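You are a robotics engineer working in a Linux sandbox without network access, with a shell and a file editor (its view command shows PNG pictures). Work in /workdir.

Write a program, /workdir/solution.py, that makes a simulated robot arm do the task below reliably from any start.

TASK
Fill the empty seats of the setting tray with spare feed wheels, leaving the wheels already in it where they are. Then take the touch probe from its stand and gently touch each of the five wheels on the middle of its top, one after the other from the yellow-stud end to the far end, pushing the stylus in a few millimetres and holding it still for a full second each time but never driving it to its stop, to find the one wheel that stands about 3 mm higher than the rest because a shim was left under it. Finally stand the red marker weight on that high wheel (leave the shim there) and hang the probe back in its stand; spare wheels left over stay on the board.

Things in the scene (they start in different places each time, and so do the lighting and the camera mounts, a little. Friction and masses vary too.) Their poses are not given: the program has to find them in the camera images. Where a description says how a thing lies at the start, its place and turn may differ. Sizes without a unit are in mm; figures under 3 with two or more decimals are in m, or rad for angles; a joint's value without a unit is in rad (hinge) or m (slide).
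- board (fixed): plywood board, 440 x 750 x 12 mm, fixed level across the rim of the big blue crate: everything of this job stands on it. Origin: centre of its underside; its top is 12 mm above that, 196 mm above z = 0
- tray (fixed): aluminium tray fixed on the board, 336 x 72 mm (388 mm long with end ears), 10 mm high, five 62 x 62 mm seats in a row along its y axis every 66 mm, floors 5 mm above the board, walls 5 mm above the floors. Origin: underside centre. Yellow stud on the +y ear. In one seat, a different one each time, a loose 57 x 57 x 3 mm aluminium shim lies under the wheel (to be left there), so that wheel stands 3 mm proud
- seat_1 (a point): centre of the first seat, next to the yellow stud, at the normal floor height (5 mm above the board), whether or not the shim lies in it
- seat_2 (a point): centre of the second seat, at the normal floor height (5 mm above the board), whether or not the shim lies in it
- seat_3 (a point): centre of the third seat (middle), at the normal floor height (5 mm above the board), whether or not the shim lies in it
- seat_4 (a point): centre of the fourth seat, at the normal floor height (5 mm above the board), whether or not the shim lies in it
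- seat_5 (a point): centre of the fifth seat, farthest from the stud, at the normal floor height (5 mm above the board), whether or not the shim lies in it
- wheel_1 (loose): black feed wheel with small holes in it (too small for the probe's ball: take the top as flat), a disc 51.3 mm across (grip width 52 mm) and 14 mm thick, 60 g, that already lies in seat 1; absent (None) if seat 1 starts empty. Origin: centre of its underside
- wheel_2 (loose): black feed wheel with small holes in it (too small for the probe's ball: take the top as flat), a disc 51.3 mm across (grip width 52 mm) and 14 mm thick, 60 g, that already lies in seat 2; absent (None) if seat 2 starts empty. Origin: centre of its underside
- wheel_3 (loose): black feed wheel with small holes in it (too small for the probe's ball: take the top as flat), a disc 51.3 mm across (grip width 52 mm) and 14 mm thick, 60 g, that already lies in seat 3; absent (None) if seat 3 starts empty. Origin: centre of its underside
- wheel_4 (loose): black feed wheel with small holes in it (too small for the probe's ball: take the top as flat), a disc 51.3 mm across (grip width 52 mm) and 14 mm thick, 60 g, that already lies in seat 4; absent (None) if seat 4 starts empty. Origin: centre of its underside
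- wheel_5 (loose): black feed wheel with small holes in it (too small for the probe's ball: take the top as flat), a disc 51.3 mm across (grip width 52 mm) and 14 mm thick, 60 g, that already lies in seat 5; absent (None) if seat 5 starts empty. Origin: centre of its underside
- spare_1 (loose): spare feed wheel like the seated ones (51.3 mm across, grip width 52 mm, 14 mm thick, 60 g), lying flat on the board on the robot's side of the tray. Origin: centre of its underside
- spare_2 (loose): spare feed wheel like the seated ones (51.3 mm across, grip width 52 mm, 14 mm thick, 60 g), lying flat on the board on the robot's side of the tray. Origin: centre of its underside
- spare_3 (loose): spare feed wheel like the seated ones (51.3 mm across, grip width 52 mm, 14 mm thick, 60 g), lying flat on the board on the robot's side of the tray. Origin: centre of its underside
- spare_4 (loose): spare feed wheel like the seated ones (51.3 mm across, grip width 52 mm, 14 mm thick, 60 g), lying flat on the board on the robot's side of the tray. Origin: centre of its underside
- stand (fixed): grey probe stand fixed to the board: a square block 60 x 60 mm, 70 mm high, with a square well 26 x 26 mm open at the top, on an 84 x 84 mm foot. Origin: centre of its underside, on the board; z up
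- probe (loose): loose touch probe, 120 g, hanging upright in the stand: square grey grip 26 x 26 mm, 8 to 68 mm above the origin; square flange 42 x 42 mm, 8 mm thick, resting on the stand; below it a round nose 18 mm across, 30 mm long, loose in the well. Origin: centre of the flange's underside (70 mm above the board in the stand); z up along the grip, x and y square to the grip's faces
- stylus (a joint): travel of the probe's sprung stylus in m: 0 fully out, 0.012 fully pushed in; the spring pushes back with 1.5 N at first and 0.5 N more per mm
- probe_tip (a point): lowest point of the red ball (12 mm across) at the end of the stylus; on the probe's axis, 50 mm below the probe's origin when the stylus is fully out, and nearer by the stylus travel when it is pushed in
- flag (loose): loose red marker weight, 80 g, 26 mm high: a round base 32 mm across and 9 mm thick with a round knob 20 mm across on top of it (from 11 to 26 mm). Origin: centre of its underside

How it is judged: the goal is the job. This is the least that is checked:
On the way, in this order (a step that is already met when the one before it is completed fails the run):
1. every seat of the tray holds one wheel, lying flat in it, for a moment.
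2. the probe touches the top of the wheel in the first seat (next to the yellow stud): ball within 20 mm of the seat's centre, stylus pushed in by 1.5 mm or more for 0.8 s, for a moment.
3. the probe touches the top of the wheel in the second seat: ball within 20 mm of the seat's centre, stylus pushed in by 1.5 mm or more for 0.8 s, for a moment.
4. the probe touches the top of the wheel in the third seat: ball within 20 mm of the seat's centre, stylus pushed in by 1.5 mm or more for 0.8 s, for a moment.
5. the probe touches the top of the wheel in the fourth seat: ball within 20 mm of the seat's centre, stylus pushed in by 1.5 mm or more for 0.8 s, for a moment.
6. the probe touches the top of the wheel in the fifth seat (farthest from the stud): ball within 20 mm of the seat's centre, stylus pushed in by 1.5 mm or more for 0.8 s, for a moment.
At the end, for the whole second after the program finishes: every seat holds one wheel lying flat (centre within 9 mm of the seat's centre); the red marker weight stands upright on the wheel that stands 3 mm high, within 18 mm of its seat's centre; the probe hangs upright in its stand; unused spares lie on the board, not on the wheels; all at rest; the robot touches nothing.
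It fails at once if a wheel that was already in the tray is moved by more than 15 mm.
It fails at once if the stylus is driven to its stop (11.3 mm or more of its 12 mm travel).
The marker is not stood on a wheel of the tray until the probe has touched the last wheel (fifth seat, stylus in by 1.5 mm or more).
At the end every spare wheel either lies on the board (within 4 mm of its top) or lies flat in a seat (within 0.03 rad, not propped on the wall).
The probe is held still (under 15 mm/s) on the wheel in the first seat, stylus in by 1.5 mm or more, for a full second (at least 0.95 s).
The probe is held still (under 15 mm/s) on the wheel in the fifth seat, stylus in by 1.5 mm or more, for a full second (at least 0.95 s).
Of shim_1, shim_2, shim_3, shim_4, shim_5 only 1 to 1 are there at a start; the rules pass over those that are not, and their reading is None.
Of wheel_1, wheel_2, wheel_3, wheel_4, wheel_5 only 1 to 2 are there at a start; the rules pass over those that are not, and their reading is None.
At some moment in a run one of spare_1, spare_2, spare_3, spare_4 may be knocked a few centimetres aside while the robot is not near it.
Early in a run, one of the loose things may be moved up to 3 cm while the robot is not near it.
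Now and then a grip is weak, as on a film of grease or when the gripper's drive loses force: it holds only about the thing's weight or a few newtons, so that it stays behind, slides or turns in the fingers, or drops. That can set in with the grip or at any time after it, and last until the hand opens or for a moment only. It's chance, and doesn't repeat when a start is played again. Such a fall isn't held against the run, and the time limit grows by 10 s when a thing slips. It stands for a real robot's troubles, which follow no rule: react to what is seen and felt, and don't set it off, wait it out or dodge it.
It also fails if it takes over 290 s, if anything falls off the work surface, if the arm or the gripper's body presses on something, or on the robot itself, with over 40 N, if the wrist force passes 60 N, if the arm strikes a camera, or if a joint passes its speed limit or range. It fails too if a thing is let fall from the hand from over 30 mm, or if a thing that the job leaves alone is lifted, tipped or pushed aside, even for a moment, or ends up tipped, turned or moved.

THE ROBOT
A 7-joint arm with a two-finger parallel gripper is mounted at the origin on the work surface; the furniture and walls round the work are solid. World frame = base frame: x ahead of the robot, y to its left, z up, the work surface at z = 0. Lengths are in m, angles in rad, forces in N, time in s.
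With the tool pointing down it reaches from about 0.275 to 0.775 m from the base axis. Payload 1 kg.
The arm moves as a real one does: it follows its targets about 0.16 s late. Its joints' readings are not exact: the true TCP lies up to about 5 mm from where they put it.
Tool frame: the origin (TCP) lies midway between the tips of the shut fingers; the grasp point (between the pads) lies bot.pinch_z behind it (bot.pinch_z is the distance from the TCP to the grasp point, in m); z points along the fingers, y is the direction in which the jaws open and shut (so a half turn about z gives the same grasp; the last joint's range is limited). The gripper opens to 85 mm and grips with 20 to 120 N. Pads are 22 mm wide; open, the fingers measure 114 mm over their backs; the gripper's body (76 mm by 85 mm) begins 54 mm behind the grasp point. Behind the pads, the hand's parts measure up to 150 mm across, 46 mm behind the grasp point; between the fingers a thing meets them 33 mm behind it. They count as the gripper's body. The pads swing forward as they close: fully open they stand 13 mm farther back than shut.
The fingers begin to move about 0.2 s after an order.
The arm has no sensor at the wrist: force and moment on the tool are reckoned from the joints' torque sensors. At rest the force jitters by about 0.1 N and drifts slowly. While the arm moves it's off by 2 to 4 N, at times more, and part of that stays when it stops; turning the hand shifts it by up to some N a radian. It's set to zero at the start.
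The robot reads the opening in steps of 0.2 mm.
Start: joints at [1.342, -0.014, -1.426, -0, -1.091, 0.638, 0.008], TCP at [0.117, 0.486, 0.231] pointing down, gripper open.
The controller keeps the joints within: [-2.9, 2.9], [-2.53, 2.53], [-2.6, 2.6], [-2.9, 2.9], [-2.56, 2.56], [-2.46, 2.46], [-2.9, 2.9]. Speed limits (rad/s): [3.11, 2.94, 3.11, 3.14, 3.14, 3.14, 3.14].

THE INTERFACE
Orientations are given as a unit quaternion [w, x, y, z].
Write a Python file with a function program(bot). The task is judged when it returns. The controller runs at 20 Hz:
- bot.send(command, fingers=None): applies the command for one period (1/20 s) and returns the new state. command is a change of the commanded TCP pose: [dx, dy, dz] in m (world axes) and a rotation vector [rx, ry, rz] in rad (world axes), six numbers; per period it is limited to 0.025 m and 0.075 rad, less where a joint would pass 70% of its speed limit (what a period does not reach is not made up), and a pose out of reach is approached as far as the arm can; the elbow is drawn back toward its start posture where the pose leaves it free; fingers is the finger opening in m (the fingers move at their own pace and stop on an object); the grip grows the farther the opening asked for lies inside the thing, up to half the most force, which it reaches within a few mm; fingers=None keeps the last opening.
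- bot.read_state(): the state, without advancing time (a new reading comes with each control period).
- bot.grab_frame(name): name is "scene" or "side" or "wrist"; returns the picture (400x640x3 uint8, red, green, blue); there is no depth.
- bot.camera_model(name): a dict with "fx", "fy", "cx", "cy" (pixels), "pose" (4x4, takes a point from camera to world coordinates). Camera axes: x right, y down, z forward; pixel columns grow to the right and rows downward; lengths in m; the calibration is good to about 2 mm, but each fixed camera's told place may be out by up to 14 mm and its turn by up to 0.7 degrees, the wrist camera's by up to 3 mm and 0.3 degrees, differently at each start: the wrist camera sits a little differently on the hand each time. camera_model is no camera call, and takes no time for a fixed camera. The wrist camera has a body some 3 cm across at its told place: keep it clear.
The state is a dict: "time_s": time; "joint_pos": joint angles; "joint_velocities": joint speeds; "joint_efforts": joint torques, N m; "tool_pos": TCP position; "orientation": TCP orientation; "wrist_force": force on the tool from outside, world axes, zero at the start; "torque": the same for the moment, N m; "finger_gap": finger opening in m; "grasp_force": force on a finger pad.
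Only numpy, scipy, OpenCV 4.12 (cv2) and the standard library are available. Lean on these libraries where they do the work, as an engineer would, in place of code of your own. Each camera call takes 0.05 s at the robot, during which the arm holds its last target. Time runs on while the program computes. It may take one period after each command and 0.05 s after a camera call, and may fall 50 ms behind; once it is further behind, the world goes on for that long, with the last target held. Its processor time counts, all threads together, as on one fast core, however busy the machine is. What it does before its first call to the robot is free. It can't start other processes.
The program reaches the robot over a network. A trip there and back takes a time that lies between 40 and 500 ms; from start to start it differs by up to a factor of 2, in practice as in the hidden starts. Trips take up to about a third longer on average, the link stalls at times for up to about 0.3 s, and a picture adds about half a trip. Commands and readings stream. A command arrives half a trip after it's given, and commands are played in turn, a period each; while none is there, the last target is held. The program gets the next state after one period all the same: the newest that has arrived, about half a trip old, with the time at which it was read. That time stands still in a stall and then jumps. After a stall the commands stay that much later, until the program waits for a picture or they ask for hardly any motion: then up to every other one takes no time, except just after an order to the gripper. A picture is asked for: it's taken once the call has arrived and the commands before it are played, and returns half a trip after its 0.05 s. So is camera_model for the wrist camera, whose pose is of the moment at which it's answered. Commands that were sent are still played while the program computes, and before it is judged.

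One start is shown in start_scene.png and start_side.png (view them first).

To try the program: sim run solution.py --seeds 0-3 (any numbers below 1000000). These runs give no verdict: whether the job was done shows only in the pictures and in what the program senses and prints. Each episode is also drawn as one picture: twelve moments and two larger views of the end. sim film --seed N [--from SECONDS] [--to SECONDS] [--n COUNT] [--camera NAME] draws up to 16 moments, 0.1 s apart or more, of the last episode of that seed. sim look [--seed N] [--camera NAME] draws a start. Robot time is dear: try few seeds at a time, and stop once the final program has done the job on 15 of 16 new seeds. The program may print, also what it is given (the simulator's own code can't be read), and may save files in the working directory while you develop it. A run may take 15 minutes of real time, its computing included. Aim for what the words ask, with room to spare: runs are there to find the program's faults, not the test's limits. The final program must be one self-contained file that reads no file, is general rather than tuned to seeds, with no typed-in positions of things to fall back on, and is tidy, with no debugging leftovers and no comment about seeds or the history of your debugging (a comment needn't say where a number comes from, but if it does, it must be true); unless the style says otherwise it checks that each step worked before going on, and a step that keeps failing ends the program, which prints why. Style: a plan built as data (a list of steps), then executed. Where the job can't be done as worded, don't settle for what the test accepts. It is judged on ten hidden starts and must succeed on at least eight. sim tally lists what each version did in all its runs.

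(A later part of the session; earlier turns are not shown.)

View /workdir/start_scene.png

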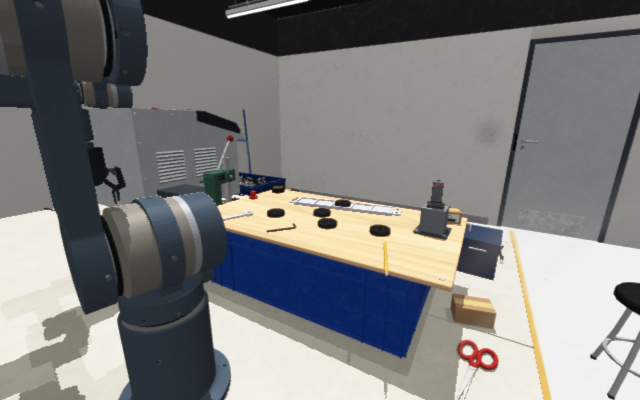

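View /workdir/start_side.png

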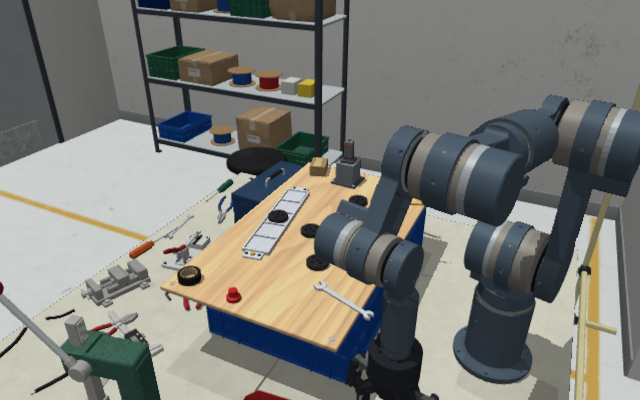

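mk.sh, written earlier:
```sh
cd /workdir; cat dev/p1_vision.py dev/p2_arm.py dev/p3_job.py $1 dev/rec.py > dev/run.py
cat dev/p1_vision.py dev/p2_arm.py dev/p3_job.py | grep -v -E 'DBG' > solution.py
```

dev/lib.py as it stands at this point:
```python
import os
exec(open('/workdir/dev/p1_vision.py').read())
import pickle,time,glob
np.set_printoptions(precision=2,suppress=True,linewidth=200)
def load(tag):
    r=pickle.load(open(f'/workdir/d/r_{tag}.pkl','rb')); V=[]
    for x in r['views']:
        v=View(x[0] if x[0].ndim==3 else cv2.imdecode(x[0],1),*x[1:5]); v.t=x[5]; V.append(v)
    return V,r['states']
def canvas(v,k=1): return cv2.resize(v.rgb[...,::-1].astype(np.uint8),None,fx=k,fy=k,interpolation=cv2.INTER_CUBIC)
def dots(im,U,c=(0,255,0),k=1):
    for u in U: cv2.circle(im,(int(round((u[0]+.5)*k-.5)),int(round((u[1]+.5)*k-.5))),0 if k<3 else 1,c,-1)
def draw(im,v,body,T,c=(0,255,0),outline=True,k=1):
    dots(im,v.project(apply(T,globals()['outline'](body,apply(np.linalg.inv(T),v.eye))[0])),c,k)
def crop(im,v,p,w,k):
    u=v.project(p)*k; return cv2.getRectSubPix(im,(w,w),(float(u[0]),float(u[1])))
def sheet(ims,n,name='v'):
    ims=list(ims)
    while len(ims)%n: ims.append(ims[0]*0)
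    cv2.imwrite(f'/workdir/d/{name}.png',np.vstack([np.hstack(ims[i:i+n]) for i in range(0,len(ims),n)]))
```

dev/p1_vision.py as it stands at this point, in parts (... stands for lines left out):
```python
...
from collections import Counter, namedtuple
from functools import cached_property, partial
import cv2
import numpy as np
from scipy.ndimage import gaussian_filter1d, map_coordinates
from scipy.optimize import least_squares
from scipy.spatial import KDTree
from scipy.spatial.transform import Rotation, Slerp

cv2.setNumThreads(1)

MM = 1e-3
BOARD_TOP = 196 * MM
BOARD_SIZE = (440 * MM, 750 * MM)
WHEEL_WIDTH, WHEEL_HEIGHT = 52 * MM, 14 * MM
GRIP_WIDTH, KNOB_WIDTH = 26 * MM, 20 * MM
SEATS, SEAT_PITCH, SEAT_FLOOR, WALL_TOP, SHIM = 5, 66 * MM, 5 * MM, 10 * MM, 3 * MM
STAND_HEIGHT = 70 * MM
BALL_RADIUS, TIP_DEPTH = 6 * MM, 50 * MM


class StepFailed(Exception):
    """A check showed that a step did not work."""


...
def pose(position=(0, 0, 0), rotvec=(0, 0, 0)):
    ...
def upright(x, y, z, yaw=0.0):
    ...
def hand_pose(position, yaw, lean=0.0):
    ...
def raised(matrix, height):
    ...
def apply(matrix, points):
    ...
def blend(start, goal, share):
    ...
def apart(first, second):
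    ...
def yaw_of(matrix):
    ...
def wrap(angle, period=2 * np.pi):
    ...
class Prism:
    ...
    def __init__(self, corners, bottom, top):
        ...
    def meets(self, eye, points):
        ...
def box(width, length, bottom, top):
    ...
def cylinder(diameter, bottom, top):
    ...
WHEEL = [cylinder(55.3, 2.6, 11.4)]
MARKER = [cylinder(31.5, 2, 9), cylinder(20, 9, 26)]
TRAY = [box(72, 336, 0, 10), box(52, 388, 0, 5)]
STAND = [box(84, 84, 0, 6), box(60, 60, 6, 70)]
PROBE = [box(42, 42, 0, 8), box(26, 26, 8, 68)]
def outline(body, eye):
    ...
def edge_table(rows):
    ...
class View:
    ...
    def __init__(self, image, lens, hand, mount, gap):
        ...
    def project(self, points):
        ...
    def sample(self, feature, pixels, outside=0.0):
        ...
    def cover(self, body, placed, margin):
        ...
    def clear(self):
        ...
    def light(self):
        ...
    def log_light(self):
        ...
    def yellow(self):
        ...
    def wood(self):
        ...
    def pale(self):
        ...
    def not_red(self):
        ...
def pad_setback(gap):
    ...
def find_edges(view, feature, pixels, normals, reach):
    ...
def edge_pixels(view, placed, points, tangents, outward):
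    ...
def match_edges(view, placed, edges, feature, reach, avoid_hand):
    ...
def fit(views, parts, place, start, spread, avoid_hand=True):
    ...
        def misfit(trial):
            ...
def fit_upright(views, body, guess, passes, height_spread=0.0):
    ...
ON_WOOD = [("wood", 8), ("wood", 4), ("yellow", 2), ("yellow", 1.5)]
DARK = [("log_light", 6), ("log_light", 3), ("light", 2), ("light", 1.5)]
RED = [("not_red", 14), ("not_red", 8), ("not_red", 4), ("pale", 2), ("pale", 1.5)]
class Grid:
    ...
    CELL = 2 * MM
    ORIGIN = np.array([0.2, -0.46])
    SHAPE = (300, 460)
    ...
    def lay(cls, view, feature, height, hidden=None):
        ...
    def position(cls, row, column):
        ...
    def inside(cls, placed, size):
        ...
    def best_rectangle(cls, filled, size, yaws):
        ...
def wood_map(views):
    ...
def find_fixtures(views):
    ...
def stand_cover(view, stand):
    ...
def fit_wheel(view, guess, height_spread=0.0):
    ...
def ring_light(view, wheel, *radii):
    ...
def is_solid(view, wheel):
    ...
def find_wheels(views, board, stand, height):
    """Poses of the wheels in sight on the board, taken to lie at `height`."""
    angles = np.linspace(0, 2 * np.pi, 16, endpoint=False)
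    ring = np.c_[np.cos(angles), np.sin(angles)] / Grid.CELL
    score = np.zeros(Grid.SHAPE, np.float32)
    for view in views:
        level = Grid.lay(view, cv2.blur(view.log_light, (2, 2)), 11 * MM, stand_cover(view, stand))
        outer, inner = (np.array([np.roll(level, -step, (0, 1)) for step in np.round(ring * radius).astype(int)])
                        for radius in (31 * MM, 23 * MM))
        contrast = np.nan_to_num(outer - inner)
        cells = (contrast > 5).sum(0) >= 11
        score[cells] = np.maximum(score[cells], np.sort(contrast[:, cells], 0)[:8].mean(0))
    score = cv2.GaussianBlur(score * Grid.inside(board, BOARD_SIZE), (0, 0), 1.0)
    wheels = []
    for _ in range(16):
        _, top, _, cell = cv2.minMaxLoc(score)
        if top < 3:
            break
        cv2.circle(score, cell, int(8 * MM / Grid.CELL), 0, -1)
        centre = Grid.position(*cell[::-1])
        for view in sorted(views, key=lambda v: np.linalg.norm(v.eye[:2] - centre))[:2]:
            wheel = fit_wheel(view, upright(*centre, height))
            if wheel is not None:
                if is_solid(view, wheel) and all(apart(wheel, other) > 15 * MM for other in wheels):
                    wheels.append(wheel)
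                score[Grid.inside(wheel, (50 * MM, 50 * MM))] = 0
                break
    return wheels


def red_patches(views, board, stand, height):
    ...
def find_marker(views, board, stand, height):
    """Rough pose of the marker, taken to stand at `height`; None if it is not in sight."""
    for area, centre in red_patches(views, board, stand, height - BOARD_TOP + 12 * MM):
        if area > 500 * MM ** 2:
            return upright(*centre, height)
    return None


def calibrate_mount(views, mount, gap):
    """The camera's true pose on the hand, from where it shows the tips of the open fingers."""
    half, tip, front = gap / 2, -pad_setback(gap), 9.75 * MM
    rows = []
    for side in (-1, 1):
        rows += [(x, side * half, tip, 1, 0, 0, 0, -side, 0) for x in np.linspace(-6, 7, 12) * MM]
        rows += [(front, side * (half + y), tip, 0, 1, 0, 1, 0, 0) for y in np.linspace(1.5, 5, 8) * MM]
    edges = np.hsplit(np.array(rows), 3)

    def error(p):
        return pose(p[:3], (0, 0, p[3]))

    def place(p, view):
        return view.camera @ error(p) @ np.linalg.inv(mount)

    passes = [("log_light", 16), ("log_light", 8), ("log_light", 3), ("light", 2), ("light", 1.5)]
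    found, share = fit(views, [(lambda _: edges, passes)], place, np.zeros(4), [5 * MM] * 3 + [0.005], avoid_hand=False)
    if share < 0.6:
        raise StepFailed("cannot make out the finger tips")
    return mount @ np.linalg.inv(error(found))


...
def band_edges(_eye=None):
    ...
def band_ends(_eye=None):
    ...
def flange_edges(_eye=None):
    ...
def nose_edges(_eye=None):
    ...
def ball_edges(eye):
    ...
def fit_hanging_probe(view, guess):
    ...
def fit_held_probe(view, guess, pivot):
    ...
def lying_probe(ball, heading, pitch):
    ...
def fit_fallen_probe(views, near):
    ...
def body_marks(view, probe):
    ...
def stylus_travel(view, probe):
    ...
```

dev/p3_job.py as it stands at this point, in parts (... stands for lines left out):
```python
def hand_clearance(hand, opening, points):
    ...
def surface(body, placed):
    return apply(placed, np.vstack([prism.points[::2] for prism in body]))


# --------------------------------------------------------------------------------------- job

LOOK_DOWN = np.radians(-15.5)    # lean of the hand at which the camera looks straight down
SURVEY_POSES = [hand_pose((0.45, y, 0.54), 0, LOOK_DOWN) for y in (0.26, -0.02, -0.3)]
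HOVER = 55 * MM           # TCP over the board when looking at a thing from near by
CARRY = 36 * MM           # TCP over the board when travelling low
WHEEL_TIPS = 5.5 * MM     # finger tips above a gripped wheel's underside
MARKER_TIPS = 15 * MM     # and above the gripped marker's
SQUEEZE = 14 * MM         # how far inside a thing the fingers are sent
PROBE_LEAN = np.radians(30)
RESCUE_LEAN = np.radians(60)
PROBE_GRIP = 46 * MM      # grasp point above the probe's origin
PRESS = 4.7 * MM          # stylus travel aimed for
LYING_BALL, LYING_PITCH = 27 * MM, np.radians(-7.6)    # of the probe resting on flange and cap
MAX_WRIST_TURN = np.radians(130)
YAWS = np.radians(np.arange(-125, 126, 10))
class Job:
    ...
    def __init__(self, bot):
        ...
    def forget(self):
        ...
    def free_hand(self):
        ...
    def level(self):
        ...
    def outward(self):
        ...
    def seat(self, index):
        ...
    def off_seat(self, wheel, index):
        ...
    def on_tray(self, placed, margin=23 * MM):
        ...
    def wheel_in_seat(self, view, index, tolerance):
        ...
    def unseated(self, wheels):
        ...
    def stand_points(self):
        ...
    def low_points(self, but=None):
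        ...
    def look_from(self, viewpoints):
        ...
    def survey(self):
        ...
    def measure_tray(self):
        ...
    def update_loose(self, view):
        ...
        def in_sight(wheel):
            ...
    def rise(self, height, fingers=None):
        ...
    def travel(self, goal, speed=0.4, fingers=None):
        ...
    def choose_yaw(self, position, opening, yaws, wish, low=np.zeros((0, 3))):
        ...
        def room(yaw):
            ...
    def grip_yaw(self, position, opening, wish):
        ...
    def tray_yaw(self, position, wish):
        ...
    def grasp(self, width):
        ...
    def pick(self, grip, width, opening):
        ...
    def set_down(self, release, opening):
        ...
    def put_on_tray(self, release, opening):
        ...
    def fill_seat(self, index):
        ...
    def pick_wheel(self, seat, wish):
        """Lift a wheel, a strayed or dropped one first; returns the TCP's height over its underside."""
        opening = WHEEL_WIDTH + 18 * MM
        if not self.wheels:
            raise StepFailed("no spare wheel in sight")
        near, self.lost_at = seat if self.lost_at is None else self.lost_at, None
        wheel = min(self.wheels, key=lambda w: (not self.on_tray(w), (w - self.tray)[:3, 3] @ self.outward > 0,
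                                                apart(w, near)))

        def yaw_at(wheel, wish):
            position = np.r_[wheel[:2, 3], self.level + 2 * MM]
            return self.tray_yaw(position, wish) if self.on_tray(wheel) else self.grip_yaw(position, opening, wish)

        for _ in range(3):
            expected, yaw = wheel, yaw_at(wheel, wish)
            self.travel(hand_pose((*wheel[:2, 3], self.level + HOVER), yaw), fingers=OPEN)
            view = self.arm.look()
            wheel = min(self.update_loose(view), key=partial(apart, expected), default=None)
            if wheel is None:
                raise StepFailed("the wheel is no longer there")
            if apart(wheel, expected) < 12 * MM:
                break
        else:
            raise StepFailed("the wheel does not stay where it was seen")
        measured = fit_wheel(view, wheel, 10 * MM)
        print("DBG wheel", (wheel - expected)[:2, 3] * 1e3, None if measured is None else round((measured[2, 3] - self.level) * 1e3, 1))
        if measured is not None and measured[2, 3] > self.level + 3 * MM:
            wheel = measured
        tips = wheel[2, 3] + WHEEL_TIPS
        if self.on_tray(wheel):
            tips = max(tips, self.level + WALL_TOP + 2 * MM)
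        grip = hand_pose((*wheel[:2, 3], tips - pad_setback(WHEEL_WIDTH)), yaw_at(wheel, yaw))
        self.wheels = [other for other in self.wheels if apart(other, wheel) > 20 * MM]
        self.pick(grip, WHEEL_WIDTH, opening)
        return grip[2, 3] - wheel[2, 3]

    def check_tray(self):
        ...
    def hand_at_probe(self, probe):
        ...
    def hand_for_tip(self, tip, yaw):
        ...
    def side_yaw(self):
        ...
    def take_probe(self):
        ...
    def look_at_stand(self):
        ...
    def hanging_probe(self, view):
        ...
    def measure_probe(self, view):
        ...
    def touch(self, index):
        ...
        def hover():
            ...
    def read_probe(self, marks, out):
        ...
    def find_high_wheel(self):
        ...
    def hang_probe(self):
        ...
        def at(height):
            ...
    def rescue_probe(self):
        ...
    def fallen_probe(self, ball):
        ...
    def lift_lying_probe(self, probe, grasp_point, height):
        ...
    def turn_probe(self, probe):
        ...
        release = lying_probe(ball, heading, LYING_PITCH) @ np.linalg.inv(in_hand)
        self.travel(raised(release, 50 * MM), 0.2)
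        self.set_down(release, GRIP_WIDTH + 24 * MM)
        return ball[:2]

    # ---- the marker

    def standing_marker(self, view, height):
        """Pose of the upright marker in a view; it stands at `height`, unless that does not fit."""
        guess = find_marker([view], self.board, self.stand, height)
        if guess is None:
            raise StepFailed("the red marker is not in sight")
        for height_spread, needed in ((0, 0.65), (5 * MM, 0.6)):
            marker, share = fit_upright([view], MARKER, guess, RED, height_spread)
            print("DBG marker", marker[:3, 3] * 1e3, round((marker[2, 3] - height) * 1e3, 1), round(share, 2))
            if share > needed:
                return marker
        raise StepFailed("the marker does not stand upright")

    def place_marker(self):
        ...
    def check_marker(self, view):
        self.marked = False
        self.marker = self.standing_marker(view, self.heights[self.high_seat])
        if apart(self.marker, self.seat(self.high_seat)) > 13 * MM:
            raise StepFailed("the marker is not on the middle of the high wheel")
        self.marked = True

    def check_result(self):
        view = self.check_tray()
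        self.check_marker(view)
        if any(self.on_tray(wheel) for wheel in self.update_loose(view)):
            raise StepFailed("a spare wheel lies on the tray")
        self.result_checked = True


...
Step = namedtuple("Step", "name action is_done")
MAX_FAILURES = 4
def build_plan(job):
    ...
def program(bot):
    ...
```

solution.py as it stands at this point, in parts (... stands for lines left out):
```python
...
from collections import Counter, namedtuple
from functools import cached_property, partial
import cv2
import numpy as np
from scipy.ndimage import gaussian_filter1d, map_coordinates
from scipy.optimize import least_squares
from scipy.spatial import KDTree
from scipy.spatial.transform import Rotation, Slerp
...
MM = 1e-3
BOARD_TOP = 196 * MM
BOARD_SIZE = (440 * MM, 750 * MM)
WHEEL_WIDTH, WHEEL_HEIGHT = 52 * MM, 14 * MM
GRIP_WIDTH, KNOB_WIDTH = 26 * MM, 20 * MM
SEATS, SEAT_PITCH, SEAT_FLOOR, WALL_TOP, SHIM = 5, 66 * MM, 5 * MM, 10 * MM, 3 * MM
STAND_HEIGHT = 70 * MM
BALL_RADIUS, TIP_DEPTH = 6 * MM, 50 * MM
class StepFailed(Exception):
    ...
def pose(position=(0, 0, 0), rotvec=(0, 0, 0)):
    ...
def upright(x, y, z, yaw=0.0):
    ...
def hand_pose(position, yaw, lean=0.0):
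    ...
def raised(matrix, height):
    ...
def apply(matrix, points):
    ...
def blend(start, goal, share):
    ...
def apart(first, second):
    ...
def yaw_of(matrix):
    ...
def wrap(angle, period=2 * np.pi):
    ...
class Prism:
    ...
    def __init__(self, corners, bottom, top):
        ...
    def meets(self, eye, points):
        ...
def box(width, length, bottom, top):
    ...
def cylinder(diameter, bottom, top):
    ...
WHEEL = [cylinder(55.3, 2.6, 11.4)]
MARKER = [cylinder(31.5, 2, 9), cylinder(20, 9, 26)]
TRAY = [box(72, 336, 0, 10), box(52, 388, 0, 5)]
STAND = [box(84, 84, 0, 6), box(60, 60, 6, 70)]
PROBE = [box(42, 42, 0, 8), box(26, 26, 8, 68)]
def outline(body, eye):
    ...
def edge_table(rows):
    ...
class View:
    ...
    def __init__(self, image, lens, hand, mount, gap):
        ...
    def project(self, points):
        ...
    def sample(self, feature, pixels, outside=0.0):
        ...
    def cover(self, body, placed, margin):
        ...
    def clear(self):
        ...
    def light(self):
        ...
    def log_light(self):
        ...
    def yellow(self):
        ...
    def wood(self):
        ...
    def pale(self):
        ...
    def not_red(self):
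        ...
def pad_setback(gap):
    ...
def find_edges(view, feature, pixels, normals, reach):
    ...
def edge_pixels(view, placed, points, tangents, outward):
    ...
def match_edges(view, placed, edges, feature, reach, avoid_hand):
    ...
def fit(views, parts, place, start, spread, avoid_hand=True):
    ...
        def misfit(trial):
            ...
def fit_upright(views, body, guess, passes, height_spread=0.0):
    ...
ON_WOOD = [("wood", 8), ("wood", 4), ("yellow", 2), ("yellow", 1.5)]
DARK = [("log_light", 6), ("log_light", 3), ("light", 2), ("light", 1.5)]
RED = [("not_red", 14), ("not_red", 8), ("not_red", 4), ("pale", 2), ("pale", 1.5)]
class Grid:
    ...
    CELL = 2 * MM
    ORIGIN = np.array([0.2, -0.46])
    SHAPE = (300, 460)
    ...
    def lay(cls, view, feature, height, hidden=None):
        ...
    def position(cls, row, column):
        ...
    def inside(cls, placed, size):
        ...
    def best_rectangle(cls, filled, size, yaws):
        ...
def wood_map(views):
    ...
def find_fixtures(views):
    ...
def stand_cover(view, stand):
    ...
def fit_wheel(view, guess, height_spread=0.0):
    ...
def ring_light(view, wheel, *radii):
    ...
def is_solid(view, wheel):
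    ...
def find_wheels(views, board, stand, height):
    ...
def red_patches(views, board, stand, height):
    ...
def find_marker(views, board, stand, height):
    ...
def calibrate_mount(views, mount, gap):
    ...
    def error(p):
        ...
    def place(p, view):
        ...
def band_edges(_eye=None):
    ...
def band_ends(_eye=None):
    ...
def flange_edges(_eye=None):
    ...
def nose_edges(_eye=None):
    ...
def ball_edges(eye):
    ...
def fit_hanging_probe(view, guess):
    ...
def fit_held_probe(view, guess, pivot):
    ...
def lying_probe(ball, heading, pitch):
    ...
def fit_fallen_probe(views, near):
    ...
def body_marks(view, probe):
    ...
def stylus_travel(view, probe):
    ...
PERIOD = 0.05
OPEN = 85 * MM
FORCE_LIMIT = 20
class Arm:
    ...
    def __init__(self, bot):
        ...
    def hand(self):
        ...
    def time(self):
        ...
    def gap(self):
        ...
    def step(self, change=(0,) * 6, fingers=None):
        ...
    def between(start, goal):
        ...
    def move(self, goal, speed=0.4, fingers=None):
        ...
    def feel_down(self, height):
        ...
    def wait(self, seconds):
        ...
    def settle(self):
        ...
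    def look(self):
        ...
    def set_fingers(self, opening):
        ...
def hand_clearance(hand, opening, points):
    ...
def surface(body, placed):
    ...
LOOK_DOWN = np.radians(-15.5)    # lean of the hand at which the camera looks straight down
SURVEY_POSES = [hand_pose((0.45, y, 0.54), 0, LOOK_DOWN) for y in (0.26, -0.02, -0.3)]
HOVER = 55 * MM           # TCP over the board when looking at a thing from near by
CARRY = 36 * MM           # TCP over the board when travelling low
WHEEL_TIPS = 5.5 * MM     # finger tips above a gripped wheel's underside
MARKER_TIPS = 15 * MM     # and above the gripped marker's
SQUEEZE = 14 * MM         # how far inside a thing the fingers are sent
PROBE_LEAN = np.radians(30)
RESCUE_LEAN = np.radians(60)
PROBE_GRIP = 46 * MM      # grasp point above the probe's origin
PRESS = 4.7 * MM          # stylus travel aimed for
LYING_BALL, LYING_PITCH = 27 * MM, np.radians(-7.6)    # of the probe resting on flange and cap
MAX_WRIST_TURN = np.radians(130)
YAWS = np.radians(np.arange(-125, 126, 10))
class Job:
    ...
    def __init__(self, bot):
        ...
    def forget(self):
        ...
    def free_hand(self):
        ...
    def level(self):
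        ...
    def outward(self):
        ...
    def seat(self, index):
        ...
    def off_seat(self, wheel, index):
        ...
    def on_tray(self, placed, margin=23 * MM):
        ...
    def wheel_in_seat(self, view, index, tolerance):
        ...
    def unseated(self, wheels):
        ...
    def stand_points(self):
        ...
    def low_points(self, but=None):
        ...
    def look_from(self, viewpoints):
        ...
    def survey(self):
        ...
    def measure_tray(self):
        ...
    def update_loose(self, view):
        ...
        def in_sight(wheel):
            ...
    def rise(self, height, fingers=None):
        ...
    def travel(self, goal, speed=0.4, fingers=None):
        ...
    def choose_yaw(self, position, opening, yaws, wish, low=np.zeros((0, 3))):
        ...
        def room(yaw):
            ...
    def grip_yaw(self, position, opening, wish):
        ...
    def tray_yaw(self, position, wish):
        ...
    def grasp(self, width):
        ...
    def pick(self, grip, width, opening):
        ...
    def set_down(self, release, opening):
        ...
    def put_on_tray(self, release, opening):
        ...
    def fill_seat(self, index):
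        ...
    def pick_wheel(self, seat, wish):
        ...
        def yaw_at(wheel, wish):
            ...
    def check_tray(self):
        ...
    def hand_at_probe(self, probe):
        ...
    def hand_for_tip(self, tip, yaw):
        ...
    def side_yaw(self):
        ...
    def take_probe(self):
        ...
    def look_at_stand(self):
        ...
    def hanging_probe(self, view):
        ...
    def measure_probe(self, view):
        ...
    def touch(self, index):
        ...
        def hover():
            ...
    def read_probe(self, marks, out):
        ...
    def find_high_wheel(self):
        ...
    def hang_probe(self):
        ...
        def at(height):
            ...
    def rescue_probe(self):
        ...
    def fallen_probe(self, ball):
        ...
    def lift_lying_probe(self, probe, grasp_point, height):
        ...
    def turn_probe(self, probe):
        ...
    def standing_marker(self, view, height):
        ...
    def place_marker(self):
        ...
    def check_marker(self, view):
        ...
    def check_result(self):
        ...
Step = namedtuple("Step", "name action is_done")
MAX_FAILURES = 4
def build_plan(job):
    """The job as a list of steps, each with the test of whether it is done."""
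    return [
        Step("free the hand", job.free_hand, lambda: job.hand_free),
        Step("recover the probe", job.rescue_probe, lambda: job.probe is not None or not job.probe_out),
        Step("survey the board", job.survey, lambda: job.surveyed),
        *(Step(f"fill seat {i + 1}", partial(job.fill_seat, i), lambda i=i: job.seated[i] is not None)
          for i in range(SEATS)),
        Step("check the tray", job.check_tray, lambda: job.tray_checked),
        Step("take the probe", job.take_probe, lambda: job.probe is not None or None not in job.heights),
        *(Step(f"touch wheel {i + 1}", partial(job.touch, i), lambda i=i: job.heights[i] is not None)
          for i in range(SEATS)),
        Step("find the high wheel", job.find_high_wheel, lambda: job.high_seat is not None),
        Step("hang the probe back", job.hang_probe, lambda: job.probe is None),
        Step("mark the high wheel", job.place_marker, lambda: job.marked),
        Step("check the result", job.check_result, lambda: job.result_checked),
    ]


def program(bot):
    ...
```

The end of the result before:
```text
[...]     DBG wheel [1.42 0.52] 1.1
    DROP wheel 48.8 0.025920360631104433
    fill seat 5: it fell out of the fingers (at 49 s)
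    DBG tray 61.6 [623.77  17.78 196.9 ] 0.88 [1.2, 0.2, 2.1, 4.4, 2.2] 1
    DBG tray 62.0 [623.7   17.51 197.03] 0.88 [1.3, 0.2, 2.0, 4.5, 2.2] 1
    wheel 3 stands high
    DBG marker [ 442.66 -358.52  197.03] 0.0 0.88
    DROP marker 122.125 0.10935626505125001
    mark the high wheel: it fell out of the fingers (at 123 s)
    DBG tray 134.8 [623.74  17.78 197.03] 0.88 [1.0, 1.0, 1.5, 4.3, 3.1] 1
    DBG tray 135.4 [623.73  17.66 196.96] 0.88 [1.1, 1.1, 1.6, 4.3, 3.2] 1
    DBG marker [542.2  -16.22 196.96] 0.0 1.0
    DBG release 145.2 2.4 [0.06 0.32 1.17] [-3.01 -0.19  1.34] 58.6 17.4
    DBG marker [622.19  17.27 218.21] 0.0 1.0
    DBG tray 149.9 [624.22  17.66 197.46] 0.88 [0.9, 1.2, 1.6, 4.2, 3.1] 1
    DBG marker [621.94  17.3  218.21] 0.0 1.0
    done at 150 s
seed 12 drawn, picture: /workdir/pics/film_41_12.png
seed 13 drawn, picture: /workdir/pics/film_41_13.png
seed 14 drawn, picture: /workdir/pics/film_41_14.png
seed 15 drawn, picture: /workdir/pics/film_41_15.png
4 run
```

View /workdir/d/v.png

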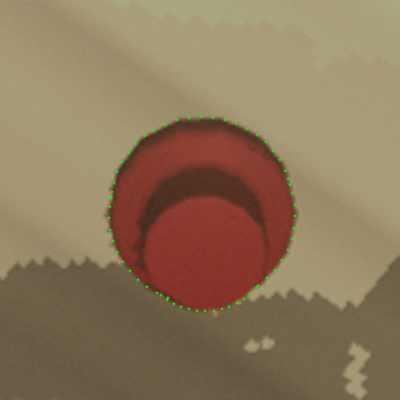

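```bash
cd /workdir; python3 - <<'E'
exec(open('dev/lib.py').read())
ims=[]
for tag,ts in ((16450,(8.3,23.8)),(28086,(33,40)),(23415,(135,)),(2793,(4.5,))):
    V,S=load(tag)
    for t in ts:
        v=min(V,key=lambda v:abs(v.t-t));ims.append(canvas(v));print(tag,v.t,v.hand[:3,3])
sheet(ims,2)
E
sed -n '/^seed 12: ran/,/^seed 13: ran/p' d/log2.txt | grep -B8 -A6 "take the probe"
```

View /workdir/d/v.png

```text
16450 8.525 [ 0.45 -0.3   0.54]
16450 24.0083 [ 0.46 -0.02  0.25]
28086 33.15 [ 0.45 -0.02  0.54]
28086 40.175 [ 0.59 -0.17  0.25]
23415 134.7583 [ 0.51 -0.1   0.27]
2793 4.5 [0.45 0.26 0.54]
    DBG tray 81.9 [637.57  21.27 196.68] 0.87 [1.8, 0.6, 0.5, 3.1, 2.3] 1
    DBG tray 82.3 [637.56  20.59 196.98] 0.87 [1.9, 0.6, 0.5, 3.1, 2.3] 1
    DBG stand [542.7  277.44 196.11] [-0.65 -0.76 -0.69] 1.0
    DBG probe [ 1.52 -0.41 70.  ] -4.8
    DBG stand2 [ 0.07 -0.37  0.  ] 0.58
    DBG probe [-0.13 -0.73 70.  ] -4.5
    DBG touch 91.0 25.5 47.0 [0.17 0.05 0.58] [-0.32  1.42 -1.08]
    DBG grasp 91.2 25.5 46.9 [-0.42  1.48 -0.81]
    take the probe: it fell out of the fingers (at 92 s)
    DBG probe [ 0.67 -1.36 70.  ] -4.0
    DBG tray 116.6 [637.63  21.3  196.87] 0.88 [1.7, 0.6, 0.5, 3.0, 2.2] 1
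    DBG tray 117.1 [637.61  21.37 196.96] 0.88 [1.9, 0.6, 0.5, 3.1, 2.3] 1
    DBG stand [542.69 277.37 196.01] [ 0.37 -0.02 -0.53] 1.0
    DBG probe [ 1.55 -1.67 70.  ] -3.7
    DBG stand2 [-0.04 -0.29  0.  ] 0.56
```

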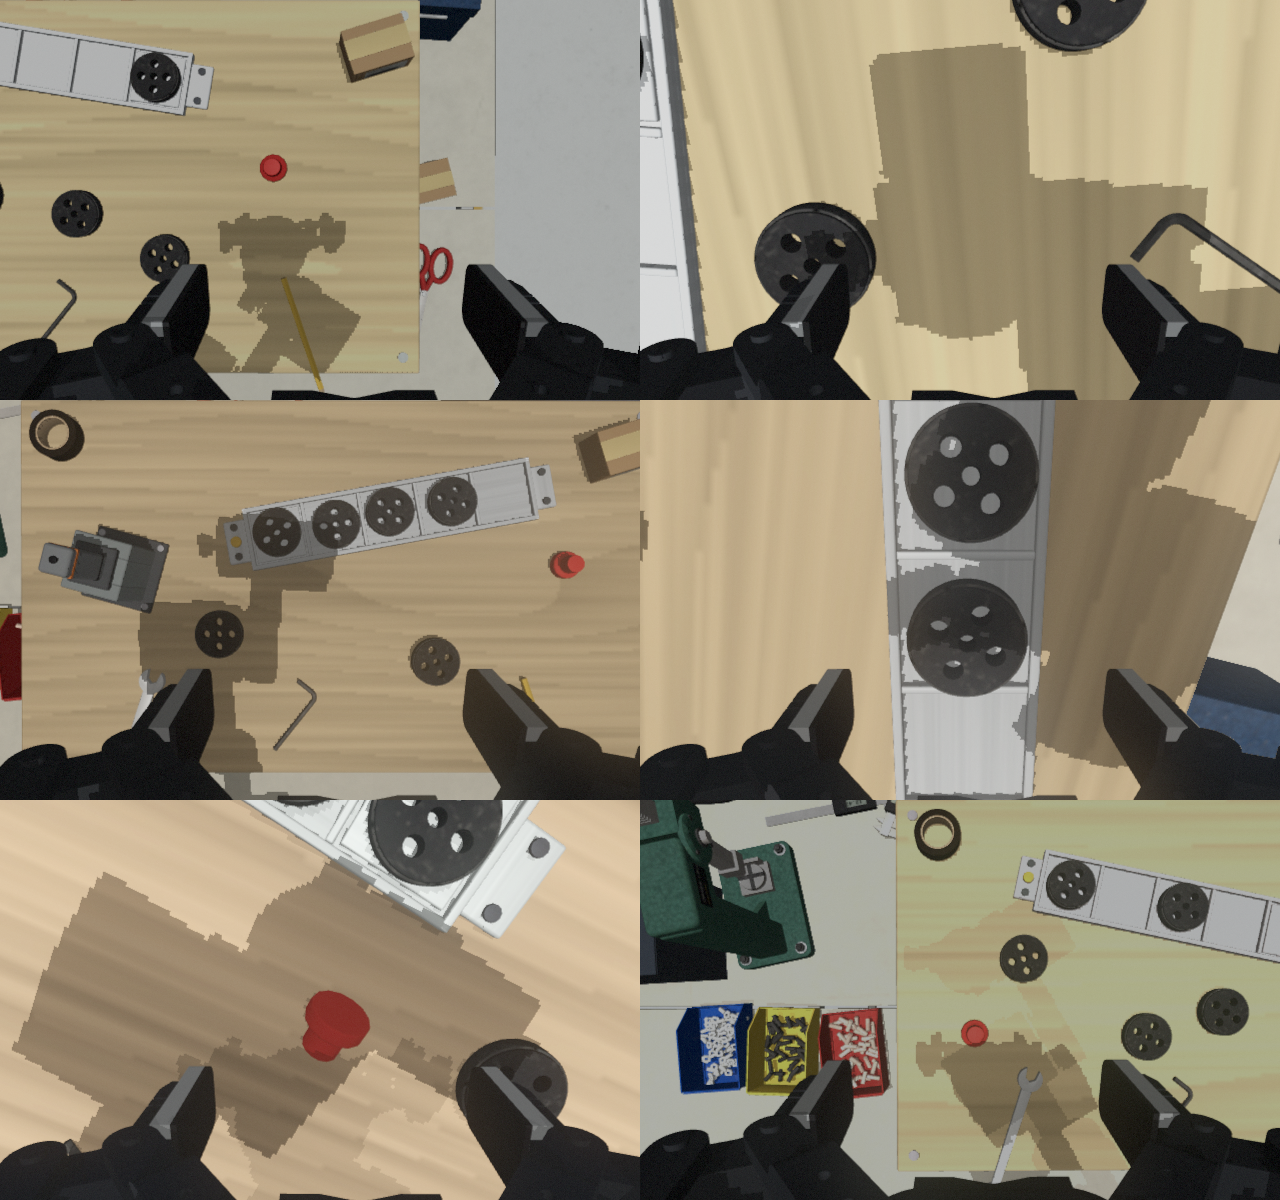

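```bash
cd /workdir; python3 - <<'E'
exec(open('dev/lib.py').read())
V,S=load(2793)
b,tr,st,_=find_fixtures(V[3:6])
_f=fit_wheel
def fit_wheel(v,g,*a):
    r=_f(v,g,*a);print(v.eye[1].round(2),g[:2,3]*1e3,None if r is None else (r[:2,3]*1e3,is_solid(v,r),[ring_light(v,r,*x) for x in ((6,8,12),(22,),(33,))]));return r
find_wheels(V[3:6],b,st,.1968)
im=canvas(V[4],3);sheet([crop(im,V[4],(.42,.05,.2),500,3)],1)
E
```

View /workdir/d/v.png

```text
-0.01 [460. -48.] (array([460.58, -46.7 ]), np.True_, [np.float32(203.74591), np.float32(201.48856), np.float32(250.32469)])
0.27 [522. 184.] (array([523.57, 186.96]), np.True_, [np.float32(206.44363), np.float32(205.88815), np.float32(253.92752)])
-0.01 [582.   2.] (array([582.57,   3.05]), np.True_, [np.float32(203.20316), np.float32(202.79498), np.float32(256.5012)])
0.27 [608. 132.] (array([609.12, 132.05]), np.True_, [np.float32(209.1963), np.float32(208.70796), np.float32(259.40875)])
-0.01 [432.  42.] (array([431.98,  42.41]), np.True_, [np.float32(200.54604), np.float32(200.91324), np.float32(252.56406)])
0.27 [668. 286.] (array([668.99, 286.95]), np.False_, [np.float32(256.08527), np.float32(194.11472), np.float32(255.26392)])
```

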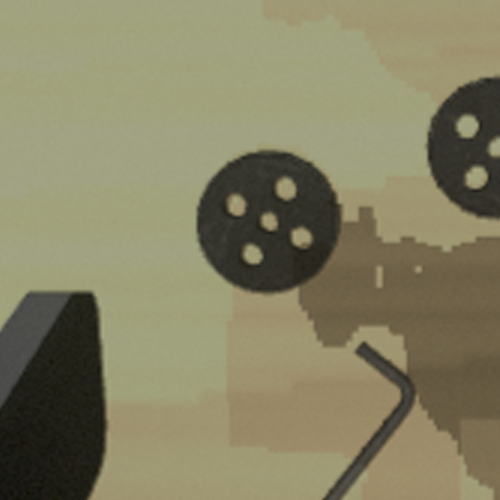

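```bash
cd /workdir; python3 - <<'E'
s=open('dev/p1_vision.py').read()
s=s.replace('''            wheel = fit_wheel(view, upright(*centre, height))
''','''            wheel = fit_wheel(view, upright(*centre, height))
            if wheel is None:
                wheel = fit_wheel(view, upright(*centre, height + 6 * MM), 10 * MM)
''').replace("on the board, taken to lie at `height`.","on the board; they lie at `height`, unless that does not fit.")
s=s.replace('''def calibrate_mount(''','''def toppled_marker(x, y, z, heading):
    """Pose of the marker resting on the rims of base and knob, the knob pointing along `heading`."""
    return upright(x, y, z + 18 * MM, heading) @ pose(rotvec=(0, TOPPLED_TILT, 0))


def fit_toppled_marker(view, centre):
    """Pose of the marker lying on its side about the pose `centre`, or None if that does not fit."""
    fits = [fit([view], [(partial(outline, MARKER), RED)], lambda p, _: toppled_marker(*p),
                [*apply(centre, (-11 * MM * np.cos(heading), -11 * MM * np.sin(heading), 0)), heading],
                [10 * MM, 10 * MM, 0, 0.5]) for heading in np.radians(np.arange(0, 360, 45))]
    found, share = max(fits, key=lambda result: result[1])
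    return toppled_marker(*found) if share > 0.45 else None


def calibrate_mount(''')
s=s.replace("BALL_RADIUS, TIP_DEPTH =","TOPPLED_TILT = np.radians(109)    # of the marker's axis when it lies on its side\nBALL_RADIUS, TIP_DEPTH =")
s=s.replace("GRIP_WIDTH, KNOB_WIDTH = 26 * MM, 20 * MM","GRIP_WIDTH, KNOB_WIDTH, BASE_WIDTH = 26 * MM, 20 * MM, 32 * MM")
open('dev/p1_vision.py','w').write(s)
s=open('dev/p3_job.py').read()
s=s.replace("[hand_pose((0.45, y, 0.54), 0, LOOK_DOWN) for y in (0.26, -0.02, -0.3)]","[hand_pose((x, y, 0.54), 0, LOOK_DOWN) for x, y in ((0.45, 0.27), (0.43, 0.08), (0.43, -0.11), (0.45, -0.3))]")
a=s.index("    def standing_marker");b=s.index("    def check_result")
s=s[:a]+'''    def marker_in(self, view, height):
        """Rough pose of the marker in a view, and its exact pose if it stands upright (else None)."""
        rough = find_marker([view], self.board, self.stand, height)
        if rough is None:
            raise StepFailed("the red marker is not in sight")
        for height_spread in (0, 5 * MM):
            marker, share = fit_upright([view], MARKER, rough, RED, height_spread)
            print("DBG marker", marker[:3, 3] * 1e3, round((marker[2, 3] - height) * 1e3, 1), round(share, 2))
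            if share > 0.65:
                return rough, marker
        return rough, None

    def place_marker(self):
        opening = KNOB_WIDTH + 26 * MM
        yaw = self.tray_yaw(self.seat(self.high_seat)[:3, 3] + (0, 0, 30 * MM), yaw_of(self.arm.target))
        for _ in range(3):
            base = self.level + (SEAT_FLOOR + WHEEL_HEIGHT if self.on_tray(self.marker, 0) else 0)
            look_yaw = self.grip_yaw(np.r_[self.marker[:2, 3], base + MARKER_TIPS], opening, yaw / 3)
            self.travel(hand_pose((*self.marker[:2, 3], base + HOVER + 15 * MM), look_yaw), fingers=OPEN)
            view = self.arm.look()
            self.update_loose(view)
            self.marker, standing = self.marker_in(view, base)
            if standing is not None:
                break
            toppled = fit_toppled_marker(view, self.marker)
            if toppled is not None:
                self.right_marker(toppled)
        else:
            raise StepFailed("the marker does not stand upright")
        position = np.r_[standing[:2, 3], max(standing[2, 3], self.level) + MARKER_TIPS]
        self.pick(hand_pose(position, self.grip_yaw(position, opening, look_yaw)), KNOB_WIDTH, opening)
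        top = (*self.seated[self.high_seat][:2, 3], self.heights[self.high_seat] + MARKER_TIPS + 1 * MM)
        self.check_marker(self.put_on_tray(hand_pose(top, yaw), opening))

    def right_marker(self, toppled):
        """Grip the toppled marker by its base and tip it so far up that it settles on the base."""
        print("the marker lies on its side, standing it up")
        arm, opening = self.arm, BASE_WIDTH + 22 * MM
        heading, centre = np.arctan2(toppled[1, 2], toppled[0, 2]), apply(toppled, (0, 0, 5 * MM))
        yaw = wrap(heading, np.pi)
        lean = np.copysign(np.radians(38), np.cos(heading - yaw))
        grip, release = (hand_pose(centre, yaw, angle) @ pose((0, 0, 4 * MM)) for angle in (lean, -lean))
        self.rise(0.1)
        arm.move(raised(grip, 50 * MM), 0.2, opening)
        arm.move(raised(grip, 18 * MM), 0.1)
        arm.feel_down(grip[2, 3])
        self.grasp(BASE_WIDTH)
        self.picked_at = grip
        arm.move(raised(grip, 20 * MM), 0.1)
        arm.move(raised(release, 20 * MM))
        self.set_down(raised(release, -3 * MM), opening)
        arm.move(raised(release, 70 * MM), 0.15)

    def check_marker(self, view):
        self.marker, standing = self.marker_in(view, self.heights[self.high_seat])
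        self.marked = standing is not None and apart(standing, self.seat(self.high_seat)) < 13 * MM
        if not self.marked:
            raise StepFailed("the marker does not stand on the middle of the high wheel")

'''+s[b:]
s=s.replace('''        if measured is not None and measured[2, 3] > self.level + 3 * MM:
            wheel = measured
''','''        if measured is not None and measured[2, 3] > self.level + 3.5 * MM:
            wheel = measured
        wheel = raised(wheel, max(0, self.level - wheel[2, 3]))
''')
open('dev/p3_job.py','w').write(s)
E
python3 - <<'E'
exec(open('dev/lib.py').read())
V,S=load(28086);b,tr,st,_=find_fixtures(V[3:6]);v=min(V,key=lambda v:abs(v.t-40));print([w[:3,3]*1e3 for w in find_wheels([v],b,st,.1967)])
V,S=load(23415);b,tr,st,_=find_fixtures(V[3:6]);v=min(V,key=lambda v:abs(v.t-135))
t=time.process_time();m=fit_toppled_marker(v,find_marker([v],b,st,.197));print(m,time.process_time()-t)
im=canvas(v,3);draw(im,v,MARKER,m,k=3);sheet([crop(im,v,m[:3,3],400,3)],1)
E
cat > dev/drop3.py <<'E'


def program(bot):
    job=Job(bot); job.survey(); a=job.arm
    tag=int(abs(bot.camera_model('side')['pose'][0][3])*1e6)%100000
    job.high_seat=job.left_alone[0]; job.heights=[job.level+0.0185]*5
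    pts=np.vstack([job.low_points(),job.stand_points()])
    spots=apply(job.board,[(x,y,0) for x in np.linspace(-.1,.05,9) for y in np.linspace(-.25,.25,21)])
    spot=spots[np.argmax(KDTree(pts[:,:2]).query(spots[:,:2])[0])]
    job.travel(hand_pose((*job.marker[:2,3],job.level+.07),0)); _,m=job.marker_in(a.look(),job.level)
    job.pick(hand_pose(m[:3,3]+(0,0,.015),0),.02,.046)
    yaw,lean={0:(1.2,1.2),1:(0,-1.2),2:(-0.8,-1.2)}[tag%3]
    job.rise(0.12); a.move(hand_pose((*spot[:2],job.level+.12),yaw,lean)); a.move(raised(a.target,-.06)); a.set_fingers(.05); a.wait(1); job.picked_at=None
    job.survey()
    job.place_marker(); print('ok',a.time)
E
sh dev/mk.sh dev/drop3.py; sim run dev/run.py --seeds 4,12,13
```

View /workdir/d/v.png

```text
[array([578.14, -98.01, 196.7 ]), array([ 589.78, -168.94,  202.82])]
[[ 0.33 -0.02 -0.95  0.52]
 [-0.01 -1.    0.02 -0.1 ]
 [-0.95  0.   -0.33  0.22]
 [ 0.    0.    0.    1.  ]] 0.2504575309999999
seed 4: ran (67.84 s, 1.56 s of it while the program computed)
  peaks (forces smoothed over 0.04 s; joint_speed as a share of its limit): {'wrist_N': 8.0, 'joint_speed': 0.58}
  printed:
    tag 2793
    DBG tray 14.0 [579.78   3.54 196.79] 0.88 [0.2, None, 1.8, None, None] 4
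    DBG marker [436.43 244.47 196.79] 0.0 1.0
    DBG touch 18.1 19.2 16.2 [0.77 0.75 0.67] [1.44 4.65 5.7 ]
    DBG grasp 18.7 17.4 58.6 [ 0.35  3.64 -1.43]
    DBG tray 38.0 [579.75   3.51 196.8 ] 0.88 [0.2, None, 1.9, None, None] 4
    DBG marker [453.11 151.47 196.8 ] 0.0 0.27
    DBG marker [457.58 150.08 209.49] 12.7 0.38
    the marker lies on its side, standing it up
    DBG touch 47.0 30.8 13.5 [0.13 0.3  0.41] [1.44 2.09 2.58]
    DBG grasp 47.5 28.6 59.2 [0.27 0.69 0.38]
    DBG release 52.0 2.4 [0.1  0.31 1.06] [-1.32 -4.86 -2.23] 59.2 28.6
    DBG marker [452.73 138.06 196.8 ] 0.0 1.0
    DBG touch 58.9 19.2 16.1 [0.69 0.45 1.1 ] [1.29 4.98 5.99]
    DBG grasp 59.5 17.2 58.6 [ 3.07  4.95 -0.78]
    DBG release 64.4 2.5 [0.01 0.36 0.98] [ 1.86 -2.12  4.54] 59.1 17.2
    DBG marker [607.62 134.04 215.29] 0.0 0.98
    ok 66.3333
seed 12: stopped at 26.74 s: the program stopped with an error, or used up its computing time (26.74 s, 0.7 s of it while the program computed)
  peaks (forces smoothed over 0.04 s; joint_speed as a share of its limit): {'wrist_N': 9.14, 'joint_speed': 0.7}
  printed:
    Traceback (most recent call last):
      File "/workdir/dev/run.py", line 1380, in program
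        try: _P(bot)
             ~~^^^^^
      File "/workdir/dev/run.py", line 1360, in program
        job.survey()
        ~~~~~~~~~~^^
      File "/workdir/dev/run.py", line 839, in survey
        views = self.look_from(SURVEY_POSES)
      File "/workdir/dev/run.py", line 833, in look_from
        views.append(self.arm.look())
                     ~~~~~~~~~~~~~^^
      File "/workdir/dev/run.py", line 691, in look
        self.settle()
        ~~~~~~~~~~~^^
      File "/workdir/dev/run.py", line 688, in settle
        raise StepFailed("the arm does not reach its target")
    program.StepFailed: the arm does not reach its target
    tag 16450
    DBG tray 13.0 [637.61  21.19 196.76] 0.88 [1.9, None, None, None, 2.3] 4
    DBG marker [ 513.72 -244.56  196.76] 0.0 1.0
    DBG touch 17.1 19.0 20.1 [0.52 0.21 0.41] [-1.45  1.53  4.63]
    DBG grasp 17.6 17.4 58.6 [-1.28  1.26 -0.32]
seed 13: ran (66.46 s, 1.18 s of it while the program computed)
  peaks (forces smoothed over 0.04 s; joint_speed as a share of its limit): {'wrist_N': 7.29, 'joint_speed': 0.55}
  printed:
    tag 23415
    DBG tray 13.8 [632.37  36.43 196.93] 0.88 [2.4, None, None, None, 1.3] 4
    DBG marker [ 426.98 -315.17  196.93] 0.0 1.0
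    DBG touch 18.9 19.0 22.6 [-0.4   0.72 -0.27] [3.21 3.15 8.1 ]
    DBG grasp 19.4 17.4 62.0 [ 2.84  3.16 -0.61]
    DBG tray 38.6 [632.35  36.44 196.98] 0.88 [2.3, None, None, None, 1.3] 4
    DBG marker [ 402.4  -156.99  196.98] 0.0 0.32
    DBG marker [ 407.36 -158.11  215.63] 18.6 0.35
    the marker lies on its side, standing it up
    DBG touch 47.0 31.2 9.3 [0.33 0.55 0.39] [7.46 1.77 2.39]
    DBG grasp 47.5 29.0 59.2 [ 6.43  2.84 -0.97]
    DBG release 51.9 2.3 [-0.1  -0.14  1.22] [-0.05 -5.43 -0.37] 59.2 28.8
    DBG marker [ 407.87 -170.66  196.98] 0.0 1.0
    DBG touch 57.4 19.0 21.8 [0.22 0.25 0.55] [3.39 2.65 9.41]
    DBG grasp 57.9 17.4 60.4 [6.29 1.83 7.77]
    DBG release 63.0 2.0 [-0.01  0.14  1.13] [ 0.65 -0.22  0.25] 58.6 17.4
    DBG marker [649.28 169.93 215.43] 0.0 1.0
    ok 64.9417
seed 4 drawn, picture: /workdir/pics/film_44_4.png
seed 12 drawn, picture: /workdir/pics/film_44_12.png
seed 13 drawn, picture: /workdir/pics/film_44_13.png
3 run
```

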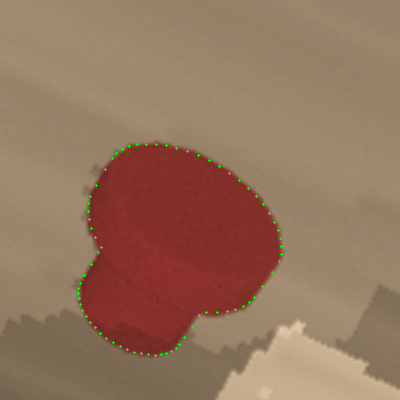

